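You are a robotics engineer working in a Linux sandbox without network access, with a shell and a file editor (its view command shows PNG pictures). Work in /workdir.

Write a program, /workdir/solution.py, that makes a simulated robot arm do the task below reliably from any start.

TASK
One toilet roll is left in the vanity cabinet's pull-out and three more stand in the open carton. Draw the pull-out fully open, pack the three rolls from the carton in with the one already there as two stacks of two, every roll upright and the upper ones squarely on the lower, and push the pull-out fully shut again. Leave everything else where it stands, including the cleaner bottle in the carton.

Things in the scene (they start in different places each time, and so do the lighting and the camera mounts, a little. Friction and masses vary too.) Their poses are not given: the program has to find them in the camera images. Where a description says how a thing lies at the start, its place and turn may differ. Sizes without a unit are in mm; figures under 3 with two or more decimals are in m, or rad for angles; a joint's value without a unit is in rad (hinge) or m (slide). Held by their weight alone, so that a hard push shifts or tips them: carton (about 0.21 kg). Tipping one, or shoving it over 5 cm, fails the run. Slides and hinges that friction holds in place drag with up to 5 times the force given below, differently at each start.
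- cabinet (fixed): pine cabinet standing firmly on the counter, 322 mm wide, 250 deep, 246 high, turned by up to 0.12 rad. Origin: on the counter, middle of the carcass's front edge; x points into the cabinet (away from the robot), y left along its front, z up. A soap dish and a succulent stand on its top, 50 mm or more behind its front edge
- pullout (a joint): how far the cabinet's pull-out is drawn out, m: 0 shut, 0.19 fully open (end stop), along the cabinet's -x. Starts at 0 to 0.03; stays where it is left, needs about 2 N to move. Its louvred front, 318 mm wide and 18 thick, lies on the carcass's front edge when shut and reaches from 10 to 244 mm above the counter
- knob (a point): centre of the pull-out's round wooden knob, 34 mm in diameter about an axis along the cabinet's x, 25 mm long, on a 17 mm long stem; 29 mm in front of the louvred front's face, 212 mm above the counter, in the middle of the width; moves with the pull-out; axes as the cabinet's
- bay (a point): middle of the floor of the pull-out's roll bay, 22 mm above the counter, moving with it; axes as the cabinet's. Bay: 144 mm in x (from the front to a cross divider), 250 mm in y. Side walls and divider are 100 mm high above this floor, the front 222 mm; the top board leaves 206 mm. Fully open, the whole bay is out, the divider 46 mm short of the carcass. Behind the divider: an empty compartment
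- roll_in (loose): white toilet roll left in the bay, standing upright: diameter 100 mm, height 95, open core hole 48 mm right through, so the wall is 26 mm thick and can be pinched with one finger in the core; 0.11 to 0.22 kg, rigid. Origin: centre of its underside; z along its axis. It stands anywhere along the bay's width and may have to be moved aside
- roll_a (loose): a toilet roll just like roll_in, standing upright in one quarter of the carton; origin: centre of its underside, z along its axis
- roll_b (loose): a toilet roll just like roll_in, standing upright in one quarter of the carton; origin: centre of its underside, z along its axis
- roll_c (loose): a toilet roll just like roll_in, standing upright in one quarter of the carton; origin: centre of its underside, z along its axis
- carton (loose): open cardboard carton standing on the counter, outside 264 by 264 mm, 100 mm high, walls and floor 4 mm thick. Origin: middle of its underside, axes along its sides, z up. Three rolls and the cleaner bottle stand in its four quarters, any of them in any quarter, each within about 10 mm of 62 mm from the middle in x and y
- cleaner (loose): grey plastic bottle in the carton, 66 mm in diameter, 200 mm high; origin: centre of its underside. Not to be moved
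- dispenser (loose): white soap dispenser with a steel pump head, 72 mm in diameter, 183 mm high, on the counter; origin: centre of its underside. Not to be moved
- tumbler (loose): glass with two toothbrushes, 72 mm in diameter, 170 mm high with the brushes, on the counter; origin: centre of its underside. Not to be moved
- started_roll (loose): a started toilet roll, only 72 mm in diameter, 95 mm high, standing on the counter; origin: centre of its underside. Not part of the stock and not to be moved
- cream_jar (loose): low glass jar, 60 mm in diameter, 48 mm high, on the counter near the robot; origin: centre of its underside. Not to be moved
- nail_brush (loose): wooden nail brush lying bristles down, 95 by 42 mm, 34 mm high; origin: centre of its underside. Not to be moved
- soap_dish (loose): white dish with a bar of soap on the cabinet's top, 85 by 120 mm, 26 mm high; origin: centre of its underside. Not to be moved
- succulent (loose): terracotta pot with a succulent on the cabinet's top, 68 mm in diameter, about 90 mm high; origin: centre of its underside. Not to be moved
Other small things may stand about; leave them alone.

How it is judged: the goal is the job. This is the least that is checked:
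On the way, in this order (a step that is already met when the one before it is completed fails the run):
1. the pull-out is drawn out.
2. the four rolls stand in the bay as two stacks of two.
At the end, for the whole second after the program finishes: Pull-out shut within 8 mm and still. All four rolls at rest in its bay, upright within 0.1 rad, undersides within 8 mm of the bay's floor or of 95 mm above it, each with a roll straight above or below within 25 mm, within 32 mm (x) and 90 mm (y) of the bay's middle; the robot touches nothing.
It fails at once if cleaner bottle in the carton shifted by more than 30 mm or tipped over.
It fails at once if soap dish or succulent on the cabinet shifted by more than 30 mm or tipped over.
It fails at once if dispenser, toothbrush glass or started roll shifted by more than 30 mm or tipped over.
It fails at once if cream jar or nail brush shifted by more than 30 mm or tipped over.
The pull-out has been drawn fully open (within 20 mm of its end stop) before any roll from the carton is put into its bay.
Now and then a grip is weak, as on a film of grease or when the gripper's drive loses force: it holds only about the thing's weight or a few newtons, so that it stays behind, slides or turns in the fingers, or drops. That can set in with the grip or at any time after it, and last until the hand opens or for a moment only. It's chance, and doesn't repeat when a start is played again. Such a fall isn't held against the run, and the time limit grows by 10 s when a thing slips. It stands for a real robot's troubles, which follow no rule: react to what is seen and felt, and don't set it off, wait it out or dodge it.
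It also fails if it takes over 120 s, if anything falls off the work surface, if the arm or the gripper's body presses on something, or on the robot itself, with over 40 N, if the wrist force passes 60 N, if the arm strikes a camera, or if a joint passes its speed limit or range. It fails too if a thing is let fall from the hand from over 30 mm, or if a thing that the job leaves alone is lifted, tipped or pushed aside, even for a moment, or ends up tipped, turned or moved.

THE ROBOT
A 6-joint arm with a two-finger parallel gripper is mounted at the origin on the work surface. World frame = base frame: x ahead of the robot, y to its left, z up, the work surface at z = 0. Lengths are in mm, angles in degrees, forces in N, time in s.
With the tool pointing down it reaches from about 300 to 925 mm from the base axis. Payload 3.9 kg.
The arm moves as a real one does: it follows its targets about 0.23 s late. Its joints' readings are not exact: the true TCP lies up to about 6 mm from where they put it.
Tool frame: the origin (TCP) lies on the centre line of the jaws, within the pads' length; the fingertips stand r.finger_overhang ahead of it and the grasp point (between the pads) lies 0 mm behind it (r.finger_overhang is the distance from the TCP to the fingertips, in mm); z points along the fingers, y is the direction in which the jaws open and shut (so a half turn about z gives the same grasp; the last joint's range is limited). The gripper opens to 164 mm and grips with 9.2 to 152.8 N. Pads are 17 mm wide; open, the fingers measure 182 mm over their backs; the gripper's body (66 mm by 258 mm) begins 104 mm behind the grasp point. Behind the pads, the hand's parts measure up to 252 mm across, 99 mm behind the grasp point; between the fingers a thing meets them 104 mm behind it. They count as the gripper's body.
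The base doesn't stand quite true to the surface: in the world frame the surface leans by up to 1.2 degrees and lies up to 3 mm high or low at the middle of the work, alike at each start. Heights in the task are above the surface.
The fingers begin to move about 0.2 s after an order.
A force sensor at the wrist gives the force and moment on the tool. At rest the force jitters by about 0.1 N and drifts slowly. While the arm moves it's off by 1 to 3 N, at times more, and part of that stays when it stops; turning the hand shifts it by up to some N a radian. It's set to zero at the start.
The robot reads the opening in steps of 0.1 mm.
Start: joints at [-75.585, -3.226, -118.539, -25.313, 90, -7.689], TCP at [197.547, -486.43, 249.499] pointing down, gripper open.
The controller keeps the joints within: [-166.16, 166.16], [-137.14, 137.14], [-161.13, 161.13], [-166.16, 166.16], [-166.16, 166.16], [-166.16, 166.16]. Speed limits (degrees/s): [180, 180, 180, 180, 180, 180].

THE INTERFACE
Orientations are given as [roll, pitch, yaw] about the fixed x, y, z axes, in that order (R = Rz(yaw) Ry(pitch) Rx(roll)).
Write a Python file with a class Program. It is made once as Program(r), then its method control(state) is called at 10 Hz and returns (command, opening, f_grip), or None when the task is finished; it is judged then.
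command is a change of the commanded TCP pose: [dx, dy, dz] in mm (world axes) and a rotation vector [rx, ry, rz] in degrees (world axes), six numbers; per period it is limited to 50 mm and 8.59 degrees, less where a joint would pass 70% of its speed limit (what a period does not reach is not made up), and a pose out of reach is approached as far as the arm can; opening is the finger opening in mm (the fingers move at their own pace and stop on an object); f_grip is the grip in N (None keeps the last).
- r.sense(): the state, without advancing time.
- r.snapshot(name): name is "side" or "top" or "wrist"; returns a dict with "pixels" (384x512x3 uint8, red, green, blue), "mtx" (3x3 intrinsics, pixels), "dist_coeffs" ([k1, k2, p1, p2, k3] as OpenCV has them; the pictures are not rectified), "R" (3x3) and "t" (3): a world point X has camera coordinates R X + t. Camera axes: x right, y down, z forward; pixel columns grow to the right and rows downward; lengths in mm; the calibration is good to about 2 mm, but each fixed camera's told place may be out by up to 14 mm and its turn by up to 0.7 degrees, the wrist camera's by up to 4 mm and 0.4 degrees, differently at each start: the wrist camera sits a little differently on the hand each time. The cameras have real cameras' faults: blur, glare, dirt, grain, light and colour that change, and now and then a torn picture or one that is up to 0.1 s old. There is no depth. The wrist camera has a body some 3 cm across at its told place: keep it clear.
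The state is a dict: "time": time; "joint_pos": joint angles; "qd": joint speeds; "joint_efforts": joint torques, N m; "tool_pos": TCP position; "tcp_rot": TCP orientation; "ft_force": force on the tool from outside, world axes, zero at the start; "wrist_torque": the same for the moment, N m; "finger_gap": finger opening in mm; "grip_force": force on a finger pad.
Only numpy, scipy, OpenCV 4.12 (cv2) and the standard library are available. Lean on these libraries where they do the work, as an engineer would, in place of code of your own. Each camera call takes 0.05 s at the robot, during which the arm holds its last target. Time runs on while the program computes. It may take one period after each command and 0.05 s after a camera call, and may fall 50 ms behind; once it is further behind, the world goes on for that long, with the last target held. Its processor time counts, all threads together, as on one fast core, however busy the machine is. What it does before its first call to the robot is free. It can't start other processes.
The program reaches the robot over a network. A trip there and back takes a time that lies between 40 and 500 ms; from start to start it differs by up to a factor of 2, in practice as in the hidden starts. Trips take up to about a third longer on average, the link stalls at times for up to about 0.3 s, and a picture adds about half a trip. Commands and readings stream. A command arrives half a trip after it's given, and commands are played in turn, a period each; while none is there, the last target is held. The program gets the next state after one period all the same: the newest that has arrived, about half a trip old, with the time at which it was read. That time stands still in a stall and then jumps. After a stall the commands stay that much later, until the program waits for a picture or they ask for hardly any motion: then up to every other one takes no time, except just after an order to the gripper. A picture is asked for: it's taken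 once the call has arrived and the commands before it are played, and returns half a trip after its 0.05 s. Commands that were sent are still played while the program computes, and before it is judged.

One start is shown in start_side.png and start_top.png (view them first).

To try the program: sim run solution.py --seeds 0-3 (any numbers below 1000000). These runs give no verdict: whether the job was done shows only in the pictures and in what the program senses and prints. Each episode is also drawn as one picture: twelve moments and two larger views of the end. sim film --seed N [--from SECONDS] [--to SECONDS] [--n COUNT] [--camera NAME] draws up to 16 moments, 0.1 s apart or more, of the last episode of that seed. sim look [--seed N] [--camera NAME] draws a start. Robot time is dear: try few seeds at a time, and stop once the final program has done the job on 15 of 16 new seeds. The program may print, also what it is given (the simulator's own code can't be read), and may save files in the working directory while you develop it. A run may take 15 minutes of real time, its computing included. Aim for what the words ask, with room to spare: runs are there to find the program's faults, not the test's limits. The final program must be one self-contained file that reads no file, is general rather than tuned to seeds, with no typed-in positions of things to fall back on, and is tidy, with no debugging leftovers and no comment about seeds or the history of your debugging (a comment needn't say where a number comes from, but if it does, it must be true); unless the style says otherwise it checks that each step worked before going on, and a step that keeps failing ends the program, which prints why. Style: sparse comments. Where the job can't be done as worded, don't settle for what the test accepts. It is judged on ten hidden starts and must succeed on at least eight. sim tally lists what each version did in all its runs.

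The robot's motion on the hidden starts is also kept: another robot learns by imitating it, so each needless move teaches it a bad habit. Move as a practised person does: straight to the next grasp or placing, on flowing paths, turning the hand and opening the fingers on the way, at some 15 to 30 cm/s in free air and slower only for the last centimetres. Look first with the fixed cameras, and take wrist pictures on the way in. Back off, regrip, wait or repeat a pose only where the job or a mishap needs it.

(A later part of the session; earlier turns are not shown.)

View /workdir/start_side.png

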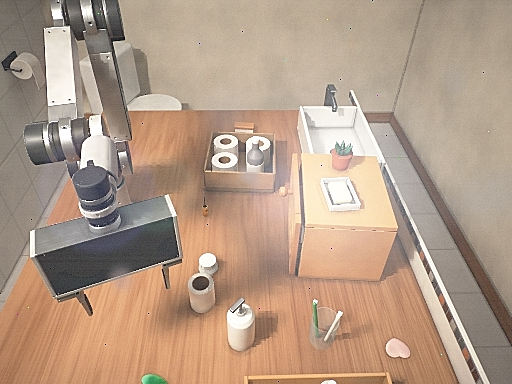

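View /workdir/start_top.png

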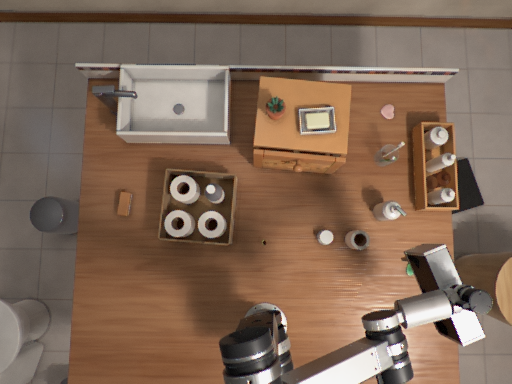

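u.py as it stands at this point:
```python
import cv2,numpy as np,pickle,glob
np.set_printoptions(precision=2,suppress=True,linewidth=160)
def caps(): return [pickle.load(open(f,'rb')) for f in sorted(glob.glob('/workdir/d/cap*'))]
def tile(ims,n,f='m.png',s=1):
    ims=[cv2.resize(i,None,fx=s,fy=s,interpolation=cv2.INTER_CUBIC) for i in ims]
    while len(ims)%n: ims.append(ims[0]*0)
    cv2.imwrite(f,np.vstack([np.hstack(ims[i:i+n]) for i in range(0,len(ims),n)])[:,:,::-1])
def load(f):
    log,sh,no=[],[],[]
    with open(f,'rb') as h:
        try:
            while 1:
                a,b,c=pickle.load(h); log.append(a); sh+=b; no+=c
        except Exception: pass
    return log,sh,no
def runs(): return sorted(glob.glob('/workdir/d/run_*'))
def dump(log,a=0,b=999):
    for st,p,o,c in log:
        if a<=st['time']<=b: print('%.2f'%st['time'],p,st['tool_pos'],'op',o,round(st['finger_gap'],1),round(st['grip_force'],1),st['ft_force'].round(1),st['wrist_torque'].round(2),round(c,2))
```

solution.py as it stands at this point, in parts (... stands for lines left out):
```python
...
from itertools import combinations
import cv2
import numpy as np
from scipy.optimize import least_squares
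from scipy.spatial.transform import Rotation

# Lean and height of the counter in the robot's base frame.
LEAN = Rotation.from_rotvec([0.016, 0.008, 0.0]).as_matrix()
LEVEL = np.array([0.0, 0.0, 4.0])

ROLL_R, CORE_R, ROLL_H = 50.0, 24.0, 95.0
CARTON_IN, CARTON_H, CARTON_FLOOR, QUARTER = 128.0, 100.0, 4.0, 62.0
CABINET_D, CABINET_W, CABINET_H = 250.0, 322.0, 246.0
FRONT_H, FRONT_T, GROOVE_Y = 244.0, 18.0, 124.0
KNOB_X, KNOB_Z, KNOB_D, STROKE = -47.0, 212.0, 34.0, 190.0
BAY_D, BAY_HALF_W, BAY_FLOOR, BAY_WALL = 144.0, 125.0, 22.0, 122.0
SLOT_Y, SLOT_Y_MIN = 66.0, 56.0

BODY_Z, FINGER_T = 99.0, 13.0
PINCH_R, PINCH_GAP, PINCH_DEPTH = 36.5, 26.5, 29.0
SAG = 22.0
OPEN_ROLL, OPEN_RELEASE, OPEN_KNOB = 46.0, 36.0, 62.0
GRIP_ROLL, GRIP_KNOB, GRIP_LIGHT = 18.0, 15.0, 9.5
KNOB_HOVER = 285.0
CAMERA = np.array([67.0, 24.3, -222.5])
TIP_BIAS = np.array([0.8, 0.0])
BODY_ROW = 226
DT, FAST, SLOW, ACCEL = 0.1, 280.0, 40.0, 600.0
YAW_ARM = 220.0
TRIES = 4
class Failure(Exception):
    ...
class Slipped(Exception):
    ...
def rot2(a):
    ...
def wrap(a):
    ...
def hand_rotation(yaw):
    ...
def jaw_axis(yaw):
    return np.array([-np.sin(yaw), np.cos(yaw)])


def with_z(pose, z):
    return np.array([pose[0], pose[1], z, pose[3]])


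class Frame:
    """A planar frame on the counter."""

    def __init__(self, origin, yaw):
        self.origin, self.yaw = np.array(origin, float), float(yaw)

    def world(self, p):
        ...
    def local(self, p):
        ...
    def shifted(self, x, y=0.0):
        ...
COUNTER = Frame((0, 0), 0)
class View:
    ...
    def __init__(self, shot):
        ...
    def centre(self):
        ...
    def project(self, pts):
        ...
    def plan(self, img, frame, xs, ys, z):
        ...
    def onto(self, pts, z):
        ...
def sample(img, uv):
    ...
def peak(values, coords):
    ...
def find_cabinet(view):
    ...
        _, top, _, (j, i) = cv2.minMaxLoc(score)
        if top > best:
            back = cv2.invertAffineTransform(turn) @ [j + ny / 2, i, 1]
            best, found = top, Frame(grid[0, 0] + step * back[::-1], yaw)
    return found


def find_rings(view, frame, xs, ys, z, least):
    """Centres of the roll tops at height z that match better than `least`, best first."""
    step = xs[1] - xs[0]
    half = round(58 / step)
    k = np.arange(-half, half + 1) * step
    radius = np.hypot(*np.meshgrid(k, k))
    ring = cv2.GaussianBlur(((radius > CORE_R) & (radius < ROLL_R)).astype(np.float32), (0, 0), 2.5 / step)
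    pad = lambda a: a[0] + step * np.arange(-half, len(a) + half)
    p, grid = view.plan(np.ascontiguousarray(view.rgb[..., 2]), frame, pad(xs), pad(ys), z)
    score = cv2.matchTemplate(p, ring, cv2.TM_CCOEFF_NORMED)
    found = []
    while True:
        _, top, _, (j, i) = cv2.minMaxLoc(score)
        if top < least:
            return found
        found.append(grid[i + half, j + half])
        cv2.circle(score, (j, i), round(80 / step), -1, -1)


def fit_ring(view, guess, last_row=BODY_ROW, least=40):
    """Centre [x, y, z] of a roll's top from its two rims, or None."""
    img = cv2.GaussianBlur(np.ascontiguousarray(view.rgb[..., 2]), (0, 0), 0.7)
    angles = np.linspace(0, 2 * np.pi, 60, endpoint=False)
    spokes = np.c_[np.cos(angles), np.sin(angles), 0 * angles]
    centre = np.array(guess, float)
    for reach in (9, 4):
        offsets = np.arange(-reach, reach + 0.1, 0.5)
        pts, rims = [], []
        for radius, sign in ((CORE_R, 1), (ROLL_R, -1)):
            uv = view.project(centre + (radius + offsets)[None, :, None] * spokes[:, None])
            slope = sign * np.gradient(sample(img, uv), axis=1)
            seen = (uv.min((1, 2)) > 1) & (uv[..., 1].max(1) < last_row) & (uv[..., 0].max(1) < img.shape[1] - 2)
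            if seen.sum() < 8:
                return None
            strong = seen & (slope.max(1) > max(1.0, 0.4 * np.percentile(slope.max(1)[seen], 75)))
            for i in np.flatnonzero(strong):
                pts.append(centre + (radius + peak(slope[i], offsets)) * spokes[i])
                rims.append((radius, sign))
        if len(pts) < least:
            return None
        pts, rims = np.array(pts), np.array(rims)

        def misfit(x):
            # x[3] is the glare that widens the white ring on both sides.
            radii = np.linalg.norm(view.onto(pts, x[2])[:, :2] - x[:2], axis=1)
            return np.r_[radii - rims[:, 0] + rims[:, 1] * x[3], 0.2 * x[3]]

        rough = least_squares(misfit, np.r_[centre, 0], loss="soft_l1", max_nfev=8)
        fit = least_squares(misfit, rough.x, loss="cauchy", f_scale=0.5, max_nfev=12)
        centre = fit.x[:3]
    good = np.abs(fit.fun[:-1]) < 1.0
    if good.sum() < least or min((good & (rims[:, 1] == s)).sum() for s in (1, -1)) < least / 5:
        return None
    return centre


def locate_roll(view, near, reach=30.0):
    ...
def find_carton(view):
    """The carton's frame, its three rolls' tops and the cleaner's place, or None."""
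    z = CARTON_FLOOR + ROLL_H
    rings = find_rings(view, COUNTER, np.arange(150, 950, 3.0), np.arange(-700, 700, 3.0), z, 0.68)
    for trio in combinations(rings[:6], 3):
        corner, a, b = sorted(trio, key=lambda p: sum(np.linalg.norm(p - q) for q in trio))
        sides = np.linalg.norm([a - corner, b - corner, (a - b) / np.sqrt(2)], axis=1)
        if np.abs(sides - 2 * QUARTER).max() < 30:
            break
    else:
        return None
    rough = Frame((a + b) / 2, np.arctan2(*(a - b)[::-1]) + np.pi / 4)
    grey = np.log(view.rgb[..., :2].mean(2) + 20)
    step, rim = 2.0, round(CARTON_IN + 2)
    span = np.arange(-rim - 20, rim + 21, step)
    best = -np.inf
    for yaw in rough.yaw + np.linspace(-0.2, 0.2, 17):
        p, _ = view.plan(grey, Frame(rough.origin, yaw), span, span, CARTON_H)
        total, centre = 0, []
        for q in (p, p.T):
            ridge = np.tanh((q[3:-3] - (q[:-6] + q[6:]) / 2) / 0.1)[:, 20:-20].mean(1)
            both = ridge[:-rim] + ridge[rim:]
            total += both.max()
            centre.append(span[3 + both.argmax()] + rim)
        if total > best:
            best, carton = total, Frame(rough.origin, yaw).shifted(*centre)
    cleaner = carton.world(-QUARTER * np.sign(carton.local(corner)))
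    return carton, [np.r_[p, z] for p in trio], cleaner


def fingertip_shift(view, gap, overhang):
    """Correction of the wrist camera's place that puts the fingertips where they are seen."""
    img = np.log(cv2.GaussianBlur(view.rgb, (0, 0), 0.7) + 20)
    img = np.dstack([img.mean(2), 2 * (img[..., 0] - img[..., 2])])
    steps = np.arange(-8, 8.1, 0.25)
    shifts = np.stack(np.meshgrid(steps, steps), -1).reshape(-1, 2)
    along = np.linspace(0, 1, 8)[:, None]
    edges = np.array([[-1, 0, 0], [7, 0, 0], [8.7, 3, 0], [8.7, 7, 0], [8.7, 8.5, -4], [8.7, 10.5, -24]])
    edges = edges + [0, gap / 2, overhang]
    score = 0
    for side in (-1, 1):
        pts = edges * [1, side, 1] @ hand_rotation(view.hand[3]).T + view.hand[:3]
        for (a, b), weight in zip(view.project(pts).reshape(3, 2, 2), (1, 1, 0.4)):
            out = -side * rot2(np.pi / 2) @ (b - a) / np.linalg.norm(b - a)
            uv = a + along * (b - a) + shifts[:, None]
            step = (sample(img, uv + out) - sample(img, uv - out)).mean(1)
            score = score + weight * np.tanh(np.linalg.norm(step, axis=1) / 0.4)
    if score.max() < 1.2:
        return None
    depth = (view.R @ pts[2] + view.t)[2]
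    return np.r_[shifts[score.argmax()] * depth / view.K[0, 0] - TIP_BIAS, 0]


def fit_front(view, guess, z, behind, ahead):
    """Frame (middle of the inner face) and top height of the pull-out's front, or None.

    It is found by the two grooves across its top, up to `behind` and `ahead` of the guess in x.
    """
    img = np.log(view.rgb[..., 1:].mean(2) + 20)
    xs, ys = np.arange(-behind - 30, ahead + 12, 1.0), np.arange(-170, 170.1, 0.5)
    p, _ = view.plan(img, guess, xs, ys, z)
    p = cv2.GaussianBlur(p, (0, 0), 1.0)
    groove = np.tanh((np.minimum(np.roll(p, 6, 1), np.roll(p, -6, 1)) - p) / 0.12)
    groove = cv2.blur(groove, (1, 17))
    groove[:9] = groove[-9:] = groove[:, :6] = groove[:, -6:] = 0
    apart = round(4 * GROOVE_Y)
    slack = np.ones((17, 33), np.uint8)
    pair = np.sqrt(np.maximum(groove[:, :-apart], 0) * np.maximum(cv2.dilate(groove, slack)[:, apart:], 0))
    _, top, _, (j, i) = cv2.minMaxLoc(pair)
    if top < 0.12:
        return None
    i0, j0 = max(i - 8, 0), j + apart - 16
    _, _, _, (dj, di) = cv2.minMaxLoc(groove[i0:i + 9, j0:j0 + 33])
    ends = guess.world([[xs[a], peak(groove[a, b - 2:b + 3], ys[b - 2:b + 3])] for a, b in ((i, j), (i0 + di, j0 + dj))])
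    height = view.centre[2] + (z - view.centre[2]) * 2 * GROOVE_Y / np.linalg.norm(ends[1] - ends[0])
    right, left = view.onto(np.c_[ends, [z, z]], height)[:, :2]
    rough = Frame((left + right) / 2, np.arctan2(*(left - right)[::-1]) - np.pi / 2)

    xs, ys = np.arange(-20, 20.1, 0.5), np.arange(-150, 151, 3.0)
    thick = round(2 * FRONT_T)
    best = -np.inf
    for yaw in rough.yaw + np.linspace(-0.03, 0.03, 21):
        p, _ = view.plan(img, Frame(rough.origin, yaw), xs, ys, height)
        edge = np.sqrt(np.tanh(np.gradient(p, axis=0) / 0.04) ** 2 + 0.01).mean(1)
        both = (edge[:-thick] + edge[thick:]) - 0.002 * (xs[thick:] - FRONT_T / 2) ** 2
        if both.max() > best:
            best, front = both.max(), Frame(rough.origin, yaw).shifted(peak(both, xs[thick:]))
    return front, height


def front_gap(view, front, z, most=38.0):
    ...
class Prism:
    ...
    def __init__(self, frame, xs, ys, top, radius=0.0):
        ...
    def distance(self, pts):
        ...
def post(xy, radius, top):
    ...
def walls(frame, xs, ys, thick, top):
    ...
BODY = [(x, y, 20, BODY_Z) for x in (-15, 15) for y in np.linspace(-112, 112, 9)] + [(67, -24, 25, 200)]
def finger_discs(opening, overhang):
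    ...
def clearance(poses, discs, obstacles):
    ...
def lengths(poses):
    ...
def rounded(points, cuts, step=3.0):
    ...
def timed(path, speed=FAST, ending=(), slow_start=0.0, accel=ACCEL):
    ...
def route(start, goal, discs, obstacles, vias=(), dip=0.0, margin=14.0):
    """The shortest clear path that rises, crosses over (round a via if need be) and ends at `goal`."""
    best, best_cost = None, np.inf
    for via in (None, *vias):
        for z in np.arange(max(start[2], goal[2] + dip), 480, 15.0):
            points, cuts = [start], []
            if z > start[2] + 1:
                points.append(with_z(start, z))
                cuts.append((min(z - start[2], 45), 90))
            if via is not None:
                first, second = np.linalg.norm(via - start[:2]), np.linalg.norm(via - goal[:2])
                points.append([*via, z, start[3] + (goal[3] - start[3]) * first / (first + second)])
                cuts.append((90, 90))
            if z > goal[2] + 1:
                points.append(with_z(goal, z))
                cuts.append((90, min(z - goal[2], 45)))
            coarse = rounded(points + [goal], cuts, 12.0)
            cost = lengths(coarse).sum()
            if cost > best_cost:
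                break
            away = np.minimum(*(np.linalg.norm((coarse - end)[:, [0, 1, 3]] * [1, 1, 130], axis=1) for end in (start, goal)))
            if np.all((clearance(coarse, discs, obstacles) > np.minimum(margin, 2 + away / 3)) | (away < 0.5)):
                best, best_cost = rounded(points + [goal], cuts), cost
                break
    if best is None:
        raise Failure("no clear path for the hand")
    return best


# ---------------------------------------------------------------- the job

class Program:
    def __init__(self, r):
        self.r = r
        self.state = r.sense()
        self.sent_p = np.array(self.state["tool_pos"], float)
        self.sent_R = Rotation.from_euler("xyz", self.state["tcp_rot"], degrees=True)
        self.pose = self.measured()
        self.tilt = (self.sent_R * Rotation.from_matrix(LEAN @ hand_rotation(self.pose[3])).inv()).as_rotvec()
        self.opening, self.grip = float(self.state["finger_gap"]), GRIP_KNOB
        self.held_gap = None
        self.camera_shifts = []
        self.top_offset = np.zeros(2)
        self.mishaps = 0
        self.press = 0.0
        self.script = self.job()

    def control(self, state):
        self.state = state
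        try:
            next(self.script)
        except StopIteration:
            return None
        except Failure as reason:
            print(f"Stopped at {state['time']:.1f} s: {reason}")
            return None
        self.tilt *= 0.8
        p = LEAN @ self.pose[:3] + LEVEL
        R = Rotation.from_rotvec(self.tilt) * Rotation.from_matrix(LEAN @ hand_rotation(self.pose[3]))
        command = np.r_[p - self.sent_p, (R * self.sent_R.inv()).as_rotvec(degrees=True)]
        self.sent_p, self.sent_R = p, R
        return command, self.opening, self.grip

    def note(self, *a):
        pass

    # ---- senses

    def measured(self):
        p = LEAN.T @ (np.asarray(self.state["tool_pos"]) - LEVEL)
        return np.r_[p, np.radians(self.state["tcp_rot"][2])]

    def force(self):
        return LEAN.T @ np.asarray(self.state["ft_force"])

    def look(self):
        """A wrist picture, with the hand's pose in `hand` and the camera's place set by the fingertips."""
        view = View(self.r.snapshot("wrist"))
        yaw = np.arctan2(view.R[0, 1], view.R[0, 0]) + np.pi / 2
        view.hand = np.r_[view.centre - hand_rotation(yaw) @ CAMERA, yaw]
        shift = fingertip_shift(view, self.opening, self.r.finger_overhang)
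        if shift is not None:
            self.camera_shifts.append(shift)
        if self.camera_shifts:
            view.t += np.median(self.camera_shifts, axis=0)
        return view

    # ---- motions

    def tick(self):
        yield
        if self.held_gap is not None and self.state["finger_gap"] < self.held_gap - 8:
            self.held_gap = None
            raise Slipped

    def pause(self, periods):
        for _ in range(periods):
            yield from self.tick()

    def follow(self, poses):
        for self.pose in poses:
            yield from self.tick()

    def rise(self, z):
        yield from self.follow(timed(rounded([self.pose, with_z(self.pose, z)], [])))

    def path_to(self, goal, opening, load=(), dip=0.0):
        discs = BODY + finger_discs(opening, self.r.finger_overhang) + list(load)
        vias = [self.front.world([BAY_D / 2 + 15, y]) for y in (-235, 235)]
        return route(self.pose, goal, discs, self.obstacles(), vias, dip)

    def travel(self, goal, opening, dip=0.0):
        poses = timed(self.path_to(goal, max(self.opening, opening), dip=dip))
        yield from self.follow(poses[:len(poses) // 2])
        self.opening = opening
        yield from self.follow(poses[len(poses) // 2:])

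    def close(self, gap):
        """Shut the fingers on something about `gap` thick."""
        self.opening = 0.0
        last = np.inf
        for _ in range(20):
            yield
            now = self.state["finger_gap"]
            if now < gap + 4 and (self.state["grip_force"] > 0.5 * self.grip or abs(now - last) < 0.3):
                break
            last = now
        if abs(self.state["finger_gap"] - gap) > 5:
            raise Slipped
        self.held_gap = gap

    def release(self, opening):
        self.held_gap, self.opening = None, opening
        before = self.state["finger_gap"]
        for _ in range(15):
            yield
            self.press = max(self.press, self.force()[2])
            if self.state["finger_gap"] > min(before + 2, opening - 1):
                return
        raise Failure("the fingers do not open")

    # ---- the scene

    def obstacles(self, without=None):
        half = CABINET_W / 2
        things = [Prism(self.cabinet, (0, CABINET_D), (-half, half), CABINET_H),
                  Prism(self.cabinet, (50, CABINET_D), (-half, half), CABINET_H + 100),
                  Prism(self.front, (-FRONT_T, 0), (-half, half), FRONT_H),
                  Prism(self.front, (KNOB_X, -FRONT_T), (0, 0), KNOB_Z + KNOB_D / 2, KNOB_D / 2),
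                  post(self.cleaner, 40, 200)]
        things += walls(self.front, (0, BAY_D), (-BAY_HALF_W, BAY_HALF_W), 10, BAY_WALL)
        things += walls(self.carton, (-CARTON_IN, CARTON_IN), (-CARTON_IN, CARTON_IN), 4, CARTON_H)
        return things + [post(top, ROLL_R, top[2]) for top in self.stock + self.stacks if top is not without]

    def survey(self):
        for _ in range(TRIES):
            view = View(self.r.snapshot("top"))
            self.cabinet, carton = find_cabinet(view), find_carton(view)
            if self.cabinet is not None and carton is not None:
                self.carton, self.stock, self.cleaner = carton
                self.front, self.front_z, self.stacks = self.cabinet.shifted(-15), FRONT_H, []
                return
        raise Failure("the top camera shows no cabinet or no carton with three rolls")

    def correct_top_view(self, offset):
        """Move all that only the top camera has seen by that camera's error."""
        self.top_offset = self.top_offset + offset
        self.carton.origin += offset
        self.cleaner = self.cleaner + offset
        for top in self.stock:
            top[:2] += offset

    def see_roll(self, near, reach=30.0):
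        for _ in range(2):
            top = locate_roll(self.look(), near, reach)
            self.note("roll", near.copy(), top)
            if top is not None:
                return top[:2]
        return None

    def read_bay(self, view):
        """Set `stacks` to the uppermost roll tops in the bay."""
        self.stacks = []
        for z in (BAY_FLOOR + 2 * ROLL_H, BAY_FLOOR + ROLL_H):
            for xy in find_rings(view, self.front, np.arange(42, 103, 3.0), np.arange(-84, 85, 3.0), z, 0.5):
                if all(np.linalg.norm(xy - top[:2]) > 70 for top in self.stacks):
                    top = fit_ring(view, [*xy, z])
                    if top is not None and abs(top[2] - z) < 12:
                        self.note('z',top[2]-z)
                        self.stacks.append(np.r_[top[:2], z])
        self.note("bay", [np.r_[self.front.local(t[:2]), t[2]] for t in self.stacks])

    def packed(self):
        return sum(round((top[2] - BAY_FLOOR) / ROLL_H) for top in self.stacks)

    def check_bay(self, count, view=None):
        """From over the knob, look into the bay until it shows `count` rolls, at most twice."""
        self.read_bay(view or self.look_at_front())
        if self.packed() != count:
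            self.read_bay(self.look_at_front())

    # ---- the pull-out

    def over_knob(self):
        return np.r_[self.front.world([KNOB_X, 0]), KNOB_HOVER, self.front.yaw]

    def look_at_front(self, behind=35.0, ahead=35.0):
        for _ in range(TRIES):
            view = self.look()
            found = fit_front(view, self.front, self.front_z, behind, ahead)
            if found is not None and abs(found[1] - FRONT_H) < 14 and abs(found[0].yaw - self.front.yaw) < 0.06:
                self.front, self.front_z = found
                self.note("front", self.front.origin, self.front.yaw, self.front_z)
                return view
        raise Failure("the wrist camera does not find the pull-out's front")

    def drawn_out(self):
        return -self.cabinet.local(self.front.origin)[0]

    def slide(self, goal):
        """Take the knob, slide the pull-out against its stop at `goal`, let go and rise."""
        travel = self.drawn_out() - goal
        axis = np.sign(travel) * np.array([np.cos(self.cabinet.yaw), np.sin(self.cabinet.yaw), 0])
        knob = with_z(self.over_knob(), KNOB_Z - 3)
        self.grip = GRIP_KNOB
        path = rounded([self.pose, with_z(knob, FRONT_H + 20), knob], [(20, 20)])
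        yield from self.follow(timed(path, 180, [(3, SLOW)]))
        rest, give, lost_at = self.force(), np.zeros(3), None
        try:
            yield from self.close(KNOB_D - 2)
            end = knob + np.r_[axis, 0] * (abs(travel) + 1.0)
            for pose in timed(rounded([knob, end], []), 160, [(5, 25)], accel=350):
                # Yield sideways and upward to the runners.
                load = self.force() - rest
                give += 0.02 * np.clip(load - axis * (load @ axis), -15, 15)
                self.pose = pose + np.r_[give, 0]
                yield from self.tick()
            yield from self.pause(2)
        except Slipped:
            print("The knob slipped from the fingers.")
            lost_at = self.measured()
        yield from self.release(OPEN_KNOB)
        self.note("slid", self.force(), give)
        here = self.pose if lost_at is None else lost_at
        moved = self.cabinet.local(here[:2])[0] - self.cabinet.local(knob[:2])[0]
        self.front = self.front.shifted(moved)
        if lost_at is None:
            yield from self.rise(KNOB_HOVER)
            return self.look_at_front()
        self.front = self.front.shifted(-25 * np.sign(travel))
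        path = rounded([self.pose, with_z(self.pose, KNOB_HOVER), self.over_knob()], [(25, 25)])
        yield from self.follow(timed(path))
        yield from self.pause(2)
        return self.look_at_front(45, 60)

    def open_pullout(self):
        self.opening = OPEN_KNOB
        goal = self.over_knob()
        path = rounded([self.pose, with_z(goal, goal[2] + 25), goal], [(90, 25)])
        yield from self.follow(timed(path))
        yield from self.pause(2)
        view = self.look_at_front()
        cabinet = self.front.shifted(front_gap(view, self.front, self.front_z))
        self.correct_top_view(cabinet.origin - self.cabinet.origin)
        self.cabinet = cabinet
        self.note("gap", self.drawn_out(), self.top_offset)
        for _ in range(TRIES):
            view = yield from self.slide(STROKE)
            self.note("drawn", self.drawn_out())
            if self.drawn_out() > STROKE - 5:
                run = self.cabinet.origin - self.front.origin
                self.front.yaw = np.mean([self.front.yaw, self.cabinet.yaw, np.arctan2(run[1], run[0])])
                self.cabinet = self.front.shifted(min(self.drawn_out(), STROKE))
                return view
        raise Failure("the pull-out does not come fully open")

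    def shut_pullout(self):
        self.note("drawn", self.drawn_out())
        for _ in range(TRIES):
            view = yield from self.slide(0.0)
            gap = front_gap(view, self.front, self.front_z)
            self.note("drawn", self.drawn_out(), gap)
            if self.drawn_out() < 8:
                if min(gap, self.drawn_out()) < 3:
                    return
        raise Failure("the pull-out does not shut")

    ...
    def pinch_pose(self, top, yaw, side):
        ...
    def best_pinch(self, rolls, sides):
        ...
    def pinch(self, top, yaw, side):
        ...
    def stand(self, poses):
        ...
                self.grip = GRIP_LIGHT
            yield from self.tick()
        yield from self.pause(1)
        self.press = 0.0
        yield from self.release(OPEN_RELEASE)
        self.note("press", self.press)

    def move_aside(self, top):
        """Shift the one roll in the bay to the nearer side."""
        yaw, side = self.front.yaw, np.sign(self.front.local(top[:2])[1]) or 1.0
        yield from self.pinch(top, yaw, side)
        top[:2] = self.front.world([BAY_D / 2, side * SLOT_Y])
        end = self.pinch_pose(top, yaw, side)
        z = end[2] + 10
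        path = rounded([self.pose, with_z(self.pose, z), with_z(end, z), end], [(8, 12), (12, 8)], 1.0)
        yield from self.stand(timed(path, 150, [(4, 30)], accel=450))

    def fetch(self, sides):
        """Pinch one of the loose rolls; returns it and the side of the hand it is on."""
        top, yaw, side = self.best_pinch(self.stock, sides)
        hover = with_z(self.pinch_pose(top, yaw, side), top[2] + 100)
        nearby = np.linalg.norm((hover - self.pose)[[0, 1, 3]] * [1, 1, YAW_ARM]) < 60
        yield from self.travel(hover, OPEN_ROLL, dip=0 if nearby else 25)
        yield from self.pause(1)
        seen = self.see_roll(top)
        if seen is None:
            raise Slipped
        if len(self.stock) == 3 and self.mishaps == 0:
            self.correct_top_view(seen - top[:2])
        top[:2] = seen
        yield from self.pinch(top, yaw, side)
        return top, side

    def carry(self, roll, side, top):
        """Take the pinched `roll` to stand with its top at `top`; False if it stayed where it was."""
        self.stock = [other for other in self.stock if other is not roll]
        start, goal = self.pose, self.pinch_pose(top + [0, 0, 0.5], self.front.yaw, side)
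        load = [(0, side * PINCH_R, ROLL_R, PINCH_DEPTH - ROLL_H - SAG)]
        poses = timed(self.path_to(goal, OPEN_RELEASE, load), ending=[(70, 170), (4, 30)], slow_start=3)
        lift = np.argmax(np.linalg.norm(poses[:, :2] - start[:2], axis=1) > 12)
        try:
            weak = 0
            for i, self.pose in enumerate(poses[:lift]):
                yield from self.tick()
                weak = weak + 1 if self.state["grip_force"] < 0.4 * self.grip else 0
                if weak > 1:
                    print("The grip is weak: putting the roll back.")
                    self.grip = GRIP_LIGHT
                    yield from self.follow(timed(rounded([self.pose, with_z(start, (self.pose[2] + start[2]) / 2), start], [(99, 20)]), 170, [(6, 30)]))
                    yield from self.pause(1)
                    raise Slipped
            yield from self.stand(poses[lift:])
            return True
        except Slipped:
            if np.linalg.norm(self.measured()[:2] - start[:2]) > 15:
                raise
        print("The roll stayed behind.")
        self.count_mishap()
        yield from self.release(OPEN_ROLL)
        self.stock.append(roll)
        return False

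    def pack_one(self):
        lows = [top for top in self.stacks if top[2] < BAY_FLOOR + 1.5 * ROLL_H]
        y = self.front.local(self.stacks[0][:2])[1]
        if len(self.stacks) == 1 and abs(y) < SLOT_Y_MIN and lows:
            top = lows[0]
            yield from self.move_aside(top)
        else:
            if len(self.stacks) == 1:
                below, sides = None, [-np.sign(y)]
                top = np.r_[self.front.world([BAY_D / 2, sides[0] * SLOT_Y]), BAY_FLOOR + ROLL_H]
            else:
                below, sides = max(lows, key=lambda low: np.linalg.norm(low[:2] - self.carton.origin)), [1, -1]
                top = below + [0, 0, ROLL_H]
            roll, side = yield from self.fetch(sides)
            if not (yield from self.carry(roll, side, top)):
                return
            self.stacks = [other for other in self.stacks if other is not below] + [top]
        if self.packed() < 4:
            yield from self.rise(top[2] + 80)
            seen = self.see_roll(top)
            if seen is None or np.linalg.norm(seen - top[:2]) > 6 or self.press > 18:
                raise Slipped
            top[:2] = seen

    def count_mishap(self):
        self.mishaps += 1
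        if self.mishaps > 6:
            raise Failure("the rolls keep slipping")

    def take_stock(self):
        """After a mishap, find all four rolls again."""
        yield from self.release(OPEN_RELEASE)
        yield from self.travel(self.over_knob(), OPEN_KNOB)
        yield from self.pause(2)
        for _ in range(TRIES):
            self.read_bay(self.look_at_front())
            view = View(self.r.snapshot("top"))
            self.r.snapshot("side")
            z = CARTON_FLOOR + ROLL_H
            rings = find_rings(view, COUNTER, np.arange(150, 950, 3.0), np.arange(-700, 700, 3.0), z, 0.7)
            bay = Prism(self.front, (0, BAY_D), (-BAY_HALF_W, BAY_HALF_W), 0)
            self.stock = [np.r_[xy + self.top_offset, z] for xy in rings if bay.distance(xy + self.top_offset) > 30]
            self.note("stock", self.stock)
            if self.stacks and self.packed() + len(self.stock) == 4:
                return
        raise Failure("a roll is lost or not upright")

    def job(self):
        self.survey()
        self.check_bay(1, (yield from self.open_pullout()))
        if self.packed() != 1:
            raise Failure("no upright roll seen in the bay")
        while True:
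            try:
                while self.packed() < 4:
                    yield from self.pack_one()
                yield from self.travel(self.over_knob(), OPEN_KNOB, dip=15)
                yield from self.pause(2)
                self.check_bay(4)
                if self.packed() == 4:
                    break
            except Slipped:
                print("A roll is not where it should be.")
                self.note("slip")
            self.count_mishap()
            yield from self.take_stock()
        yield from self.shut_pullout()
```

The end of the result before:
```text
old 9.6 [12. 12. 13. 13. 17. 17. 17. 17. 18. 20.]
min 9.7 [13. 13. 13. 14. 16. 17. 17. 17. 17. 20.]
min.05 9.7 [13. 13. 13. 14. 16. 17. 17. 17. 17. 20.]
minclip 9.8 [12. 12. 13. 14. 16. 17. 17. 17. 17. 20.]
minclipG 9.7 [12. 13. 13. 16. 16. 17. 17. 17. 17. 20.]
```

```bash
cd /workdir; cat > t9.py <<'E'
from u import *; from solution import *
c=dict(caps()[0]['top'][0]); ims=[]
for s in (127,133,139,142,146,151):
    c['pixels']=cv2.imread(f'looks/{s}.png')[:,:,::-1].copy(); v=View(c); k=find_carton(v)
    sp=np.arange(-170,170,.7); p,_=v.plan(c['pixels'],k[0],sp,sp,100)
    px=lambda a:tuple(((np.array(a)[::-1]+170)/.7).round().astype(int).tolist())
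    cv2.rectangle(p,px([-130,-130]),px([130,130]),(0,0,255))
    for t in k[1]: cv2.circle(p,px(k[0].local(t[:2])),71,(0,255,0))
    ims.append(p)
tile(ims,3)
E
python3 t9.py
```

View /workdir/m.png

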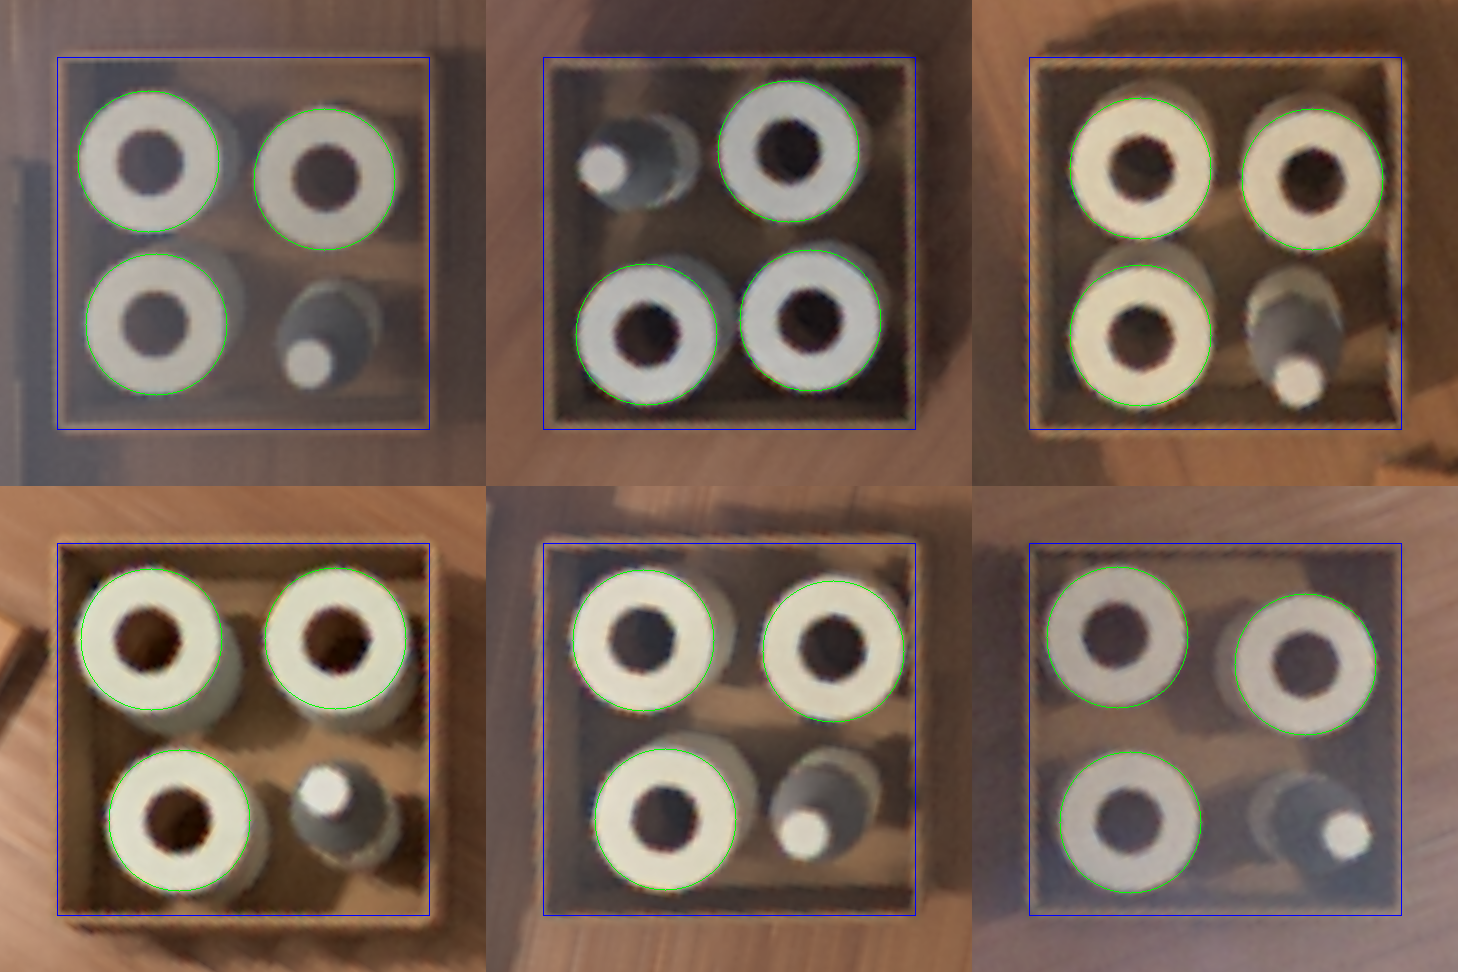

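```bash
cd /workdir; python3 - <<'E'
s=open('solution.py').read()
def rep(a,b,n=1):
    global s
    assert s.count(a)>=1,a
    s=s.replace(a,b)
def between(a,b,new):
    global s
    i=s.index(a); j=s.index(b,i) if b else len(s); s=s[:i]+new+s[j:]
between("def find_rings(","def fit_ring(",'''def find_rings(view, frame, xs, ys, z, least, radii=(CORE_R, ROLL_R)):
    """Centres of the white rings at height z that match better than `least`, best first."""
    step = xs[1] - xs[0]
    half = round((radii[1] + 8) / step)
    k = np.arange(-half, half + 1) * step
    radius = np.hypot(*np.meshgrid(k, k))
    ring = cv2.GaussianBlur(((radius >= radii[0]) & (radius < radii[1])).astype(np.float32), (0, 0), 2.5 / step)
    xs, ys = (a[0] + step * np.arange(-half, len(a) + half) for a in (xs, ys))
    p, grid = view.plan(np.ascontiguousarray(view.rgb[..., 2]), frame, xs, ys, z)
    score = cv2.matchTemplate(p, ring, cv2.TM_CCOEFF_NORMED)
    found = []
    while True:
        _, top, _, (j, i) = cv2.minMaxLoc(score)
        if top < least:
            return found
        found.append(grid[i + half, j + half])
        cv2.circle(score, (j, i), round(80 / step), -1, -1)


def find_loose_rolls(view):
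    return find_rings(view, COUNTER, np.arange(150, 950, 3.0), np.arange(-700, 700, 3.0), CARTON_FLOOR + ROLL_H, 0.7)


''')
rep("""    z = CARTON_FLOOR + ROLL_H
    rings = find_rings(view, COUNTER, np.arange(150, 950, 3.0), np.arange(-700, 700, 3.0), z, 0.68)
    for trio in combinations(rings[:6], 3):""","""    for trio in combinations(find_loose_rolls(view), 3):""")
rep("max() < 30:","max() < 40:")
rep("np.linspace(-0.2, 0.2, 17)","np.linspace(-0.25, 0.25, 21)").__class__
rep("span = np.arange(-rim - 20, rim + 21, step)","span = np.arange(-rim - 26, rim + 27, step)")
between("    cleaner = carton.world(","def fingertip_shift",'''    quarter = carton.shifted(*(-QUARTER * np.sign(carton.local(corner))))
    span = np.arange(-22, 23, 2.0)
    caps = find_rings(view, quarter, span, span, CLEANER_H, 0.6, (0, CAP_R))
    cleaner = post(caps[0], CLEANER_R + 3, CLEANER_H) if caps else post(quarter.origin, CLEANER_R + 12, CLEANER_H)
    return carton, [np.r_[p, CARTON_FLOOR + ROLL_H] for p in trio], cleaner


''')
rep("the cleaner's place, or None","the cleaner as an obstacle, or None")
rep("CABINET_D, CABINET_W, CABINET_H =","CLEANER_R, CLEANER_H, CAP_R = 33.0, 200.0, 17.0\nCABINET_D, CABINET_W, CABINET_H =")
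rep("post(self.cleaner, 40, 200)]","self.cleaner]")
rep("self.cleaner = self.cleaner + offset","self.cleaner.frame.origin += offset")
rep("36.5, 26.5, 29.0","37.0, 26.0, 29.0")
rep("def fit_ring(view, guess, last_row=BODY_ROW, least=40):","def fit_ring(view, guess, least=40):").__class__
rep("< last_row","< BODY_ROW")
between("    def slide(self","    def open_pullout",'''    def slide(self, goal):
        """Take the knob, slide the pull-out against its stop at `goal`, let go, rise and look."""
        travel = self.drawn_out() - goal
        axis = np.sign(travel) * np.array([np.cos(self.cabinet.yaw), np.sin(self.cabinet.yaw), 0])
        knob = with_z(self.over_knob(), KNOB_Z - 3)
        self.grip = GRIP_KNOB
        path = rounded([self.pose, with_z(knob, FRONT_H + 20), knob], [(20, 20)])
        yield from self.follow(timed(path, 180, [(3, SLOW)]))
        rest, give = self.force(), np.zeros(3)
        try:
            yield from self.close(KNOB_D - 2)
            end = knob + np.r_[axis, 0] * (abs(travel) + 1.0)
            for pose in timed(rounded([knob, end], []), 160, [(5, 25)], accel=350):
                # Yield sideways and upward to the runners.
                load = self.force() - rest
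                give += 0.02 * np.clip(load - axis * (load @ axis), -15, 15)
                self.pose = pose + np.r_[give, 0]
                yield from self.tick()
            yield from self.pause(2)
            moved, slipped = abs(travel), False
        except Slipped:
            print("The knob slipped from the fingers.")
            # Fingers that slip while pushing go on to push the front itself.
            hand = self.pose if travel > 0 else self.measured()
            moved, slipped = max((hand - knob)[:3] @ axis - 25, 0), True
        self.front = self.front.shifted(np.sign(travel) * moved)
        yield from self.release(OPEN_KNOB)
        if not slipped:
            yield from self.rise(KNOB_HOVER)
            return self.look_at_front()
        path = rounded([self.pose, with_z(self.pose, KNOB_HOVER), self.over_knob()], [(15, 25)])
        yield from self.follow(timed(path))
        yield from self.pause(2)
        return self.look_at_front(55)

''')
rep("def look_at_front(self, behind=35.0, ahead=35.0):","def look_at_front(self, reach=35.0):")
rep("self.front_z, behind, ahead)","self.front_z, reach)")
rep("def fit_front(view, guess, z, behind, ahead):","def fit_front(view, guess, z, reach):")
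rep("up to `behind` and `ahead` of the guess in x","within `reach` of the guess in x")
rep("np.arange(-behind - 30, ahead + 12, 1.0)","np.arange(-reach - 30, reach + 12, 1.0)")
rep("""            if self.drawn_out() < 8:
                if min(gap, self.drawn_out()) < 3:
                    return
""","""            if self.drawn_out() < 8 and min(gap, self.drawn_out()) < 3:
                return
""")
between("    def move_aside(",'    def fetch(','''    def reseat(self, top, xy, side):
        """Lift the roll at `top` in the bay a little and stand it at `xy`."""
        yaw = self.front.yaw
        if np.linalg.norm(self.pose[:2] - self.over_knob()[:2]) > 30:
            yield from self.travel(with_z(self.pinch_pose(top, yaw, side), top[2] + 60), OPEN_ROLL)
        yield from self.pinch(top, yaw, side)
        top[:2] = xy
        end = self.pinch_pose(top + [0, 0, DROP], yaw, side)
        z = end[2] + 10
        path = rounded([self.pose, with_z(self.pose, z), with_z(end, z), end], [(8, 12), (12, 8)], 1.0)
        yield from self.stand(timed(path, 150, [(4, 30)], accel=450))

''')
between("    def carry(","    def count_mishap",'''    def carry(self, roll, side, top):
        """Take the pinched `roll` to stand with its top at `top`; False if it stayed where it was."""
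        self.stock = [other for other in self.stock if other is not roll]
        start, goal = self.pose, self.pinch_pose(top + [0, 0, DROP], self.front.yaw, side)
        load = [(0, side * PINCH_R, ROLL_R, PINCH_DEPTH - ROLL_H - SAG)]
        path = self.path_to(goal, OPEN_RELEASE, load)
        try:
            yield from self.stand(timed(path, ending=[(70, 170), (4, 30)], slow_start=3))
            return True
        except Slipped:
            if np.linalg.norm(self.measured()[:2] - start[:2]) > 15:
                raise
        print("The roll slipped out as it was lifted.")
        self.count_mishap()
        yield from self.release(OPEN_ROLL)
        self.stock.append(roll)
        return False

    def seat_on(self, base):
        """Where a roll is to stand on the one at `base`: straight above, unless that is too tight."""
        x, y = self.front.local(base[:2])
        others = [self.front.local(top[:2])[1] for top in self.stacks if np.linalg.norm(top[:2] - base[:2]) > 70]
        for other in others:
            y += np.sign(y - other) * np.clip(2 * ROLL_R + 8 - abs(y - other), 0, 6)
        return self.front.world([max(x, ROLL_R + 8), y])

    def crooked(self):
        """An upper roll that is not squarely on the lower one, with its proper place."""
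        for top in self.stacks:
            for base in self.bases:
                if is_upper(top) and 9 < np.linalg.norm(top[:2] - self.seat_on(base)) < 60:
                    return top, self.seat_on(base)
        return None

    def pack_one(self):
        lows = [top for top in self.stacks if not is_upper(top)]
        y = self.front.local(self.stacks[0][:2])[1]
        if self.crooked():
            top, xy = self.crooked()
            self.count_mishap()
            yield from self.reseat(top, xy, -np.sign(self.front.local(xy)[1]))
        elif self.packed() == 1 and abs(y) < SLOT_Y_MIN:
            top, side = lows[0], np.sign(y) or 1.0
            yield from self.reseat(top, self.front.world([BAY_D / 2, side * SLOT_Y]), side)
        else:
            if len(self.stacks) == 1:
                base, sides = None, [-np.sign(y)]
                top = np.r_[self.front.world([BAY_D / 2, sides[0] * SLOT_Y]), BAY_FLOOR + ROLL_H]
            else:
                base = max(lows, key=lambda low: np.linalg.norm(low[:2] - self.carton.origin))
                top = np.r_[self.seat_on(base), base[2] + ROLL_H]
                others = [post(other, ROLL_R, other[2]) for other in self.stacks if other is not base]
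                fingers = finger_discs(OPEN_RELEASE, self.r.finger_overhang)
                sides = [s for s in (1, -1) if clearance(self.pinch_pose(top, self.front.yaw, s), fingers, others)[0] > 3]
            roll, side = yield from self.fetch(sides)
            if not (yield from self.carry(roll, side, top)):
                return
            self.stacks = [other for other in self.stacks if other is not base] + [top]
        if self.packed() < 4:
            yield from self.rise(top[2] + 80)
            seen = self.see_roll(top)
            if seen is None or np.linalg.norm(seen - top[:2]) > 6 or self.press > 25:
                raise Slipped
            top[:2] = seen
            self.keep_bases()

''')
rep("SAG = 22.0","SAG, DROP = 22.0, 1.0")
rep("class Frame:",'''def is_upper(top):
    return top[2] > BAY_FLOOR + 1.5 * ROLL_H


class Frame:''')
between("    def packed(self)","    # ---- the pull-out",'''    def keep_bases(self):
        """Remember the lower rolls, for when they are hidden under the upper ones."""
        hidden = [base for base in self.bases
                  if any(is_upper(top) and np.linalg.norm(top[:2] - base[:2]) < 60 for top in self.stacks)]
        self.bases = hidden + [top.copy() for top in self.stacks if not is_upper(top)]

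    def packed(self):
        return sum(1 + is_upper(top) for top in self.stacks)

    def inspect_bay(self, count, view=None):
        """From over the knob, look into the bay; look again if it does not show `count` rolls."""
        before = self.front
        for _ in range(3):
            self.read_bay(view or self.look_at_front())
            if self.packed() == count:
                break
            view = None
        for base in self.bases:
            base[:2] += self.front.origin - before.origin
        self.keep_bases()

''')
rep("self.front, self.front_z, self.stacks = self.cabinet.shifted(-15), FRONT_H, []","self.front = self.cabinet.shifted(-15)")
rep("        self.mishaps = 0\n","        self.cabinet = self.front = self.carton = self.cleaner = None\n        self.front_z = FRONT_H\n        self.stock, self.stacks, self.bases = [], [], []\n        self.mishaps = 0\n")
between("    def take_stock",None,'''    def take_stock(self):
        """After a mishap, find all four rolls again."""
        yield from self.release(OPEN_RELEASE)
        self.stacks = [np.r_[top[:2], BAY_FLOOR + 2 * ROLL_H] for top in self.stacks]
        yield from self.travel(self.over_knob(), OPEN_KNOB)
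        yield from self.pause(2)
        bay = Prism(self.front, (0, BAY_D), (-BAY_HALF_W, BAY_HALF_W), 0)
        for _ in range(TRIES):
            loose = [xy + self.top_offset for xy in find_loose_rolls(View(self.r.snapshot("top")))]
            self.stock = [np.r_[xy, ROLL_H + CARTON_FLOOR * (np.abs(self.carton.local(xy)).max() < CARTON_IN)]
                          for xy in loose if bay.distance(xy) > 30]
            self.note("stock", self.stock)
            self.inspect_bay(4 - len(self.stock))
            if self.stacks and self.packed() + len(self.stock) == 4:
                return
        raise Failure("a roll is lost or does not stand upright")

    def job(self):
        self.survey()
        self.inspect_bay(1, (yield from self.open_pullout()))
        if self.packed() != 1:
            raise Failure("no upright roll is seen in the bay")
        while self.packed() < 4 or self.crooked():
            try:
                yield from self.pack_one()
                if self.packed() == 4:
                    yield from self.travel(self.over_knob(), OPEN_KNOB, dip=15)
                    yield from self.pause(2)
                    self.inspect_bay(4)
                    if self.packed() < 4:
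                        raise Slipped
            except Slipped:
                print("A roll is not where it should be: looking for all four.")
                self.count_mishap()
                yield from self.take_stock()
        yield from self.shut_pullout()
''')
open('solution.py','w').write(s)
E
cat > t10.py <<'E'
from u import *; from solution import *; import time
c=dict(caps()[0]['top'][0])
class R:
    finger_overhang=11.
    def sense(s): return caps()[0]['st']
    def snapshot(s,n): return c
worst=[];nocap=0
for f in sorted(glob.glob('looks/*')):
  c['pixels']=cv2.imread(f)[:,:,::-1].copy()
  for sd in (1,-1):
    p=Program(R()); p.survey(); p.front=p.cabinet.shifted(-190); nocap+=p.cleaner.radius>40; notes=[]; p.note=lambda *a:notes.append(a[1])
    p.stacks=[np.r_[p.front.world([56,-sd*57]),117]]; p.pose=p.over_knob(); T=[];cpu=0
    try:
      for k in range(3):
        if k==0: base=None; top=np.r_[p.front.world([72,sd*66]),117]; sides=[sd]
        else: base=min([t for t in p.stacks if t[2]<150],key=lambda t:t[1]); top=np.r_[p.seat_on(base),212]; sides=[1,-1]
        t0=time.process_time(); roll,yaw,side=p.best_pinch(p.stock,sides); g=p.pinch_pose(roll,yaw,side)
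        a=timed(p.path_to(with_z(g,199),46,dip=25)); cpu=max(cpu,time.process_time()-t0); p.pose=g; p.stock=[o for o in p.stock if o is not roll]
        e=p.pinch_pose(top+[0,0,1],p.front.yaw,side); t0=time.process_time()
        b=timed(p.path_to(e,36,[(0,side*PINCH_R,50,-66-SAG)])); cpu=max(cpu,time.process_time()-t0); p.stacks=[o for o in p.stacks if o is not base]+[top]; p.pose=with_z(e,top[2]+80) if k<2 else e
        T+=[(len(a),int(a[:,2].max()),len(b),int(b[:,2].max()))]
      p.path_to(p.over_knob(),62,dip=15)
      n=np.array(notes); worst.append([n[:,2].min(),n[:,3].min(),np.abs(n[:,0]).max(),max(t[3] for t in T),cpu])
    except Failure as e: print(f,sd,k,e)
w=np.array(worst); print(nocap); print(np.sort(w,0)[[0,1,2,5,60,-5,-2,-1]])
E
python3 t10.py
```

```text
0
[[ 10.13  11.23   0.26 244.     0.02]
 [ 10.26  11.23   0.26 244.     0.02]
 [ 10.41  20.93   0.26 244.     0.02]
 [ 10.87  21.95   0.39 244.     0.02]
 [ 12.55  24.35   0.78 364.     0.04]
 [ 19.29  29.02   1.02 364.     0.07]
 [ 24.88  34.21   1.18 364.     0.08]
 [ 25.14  40.89   1.21 364.     0.08]]
```

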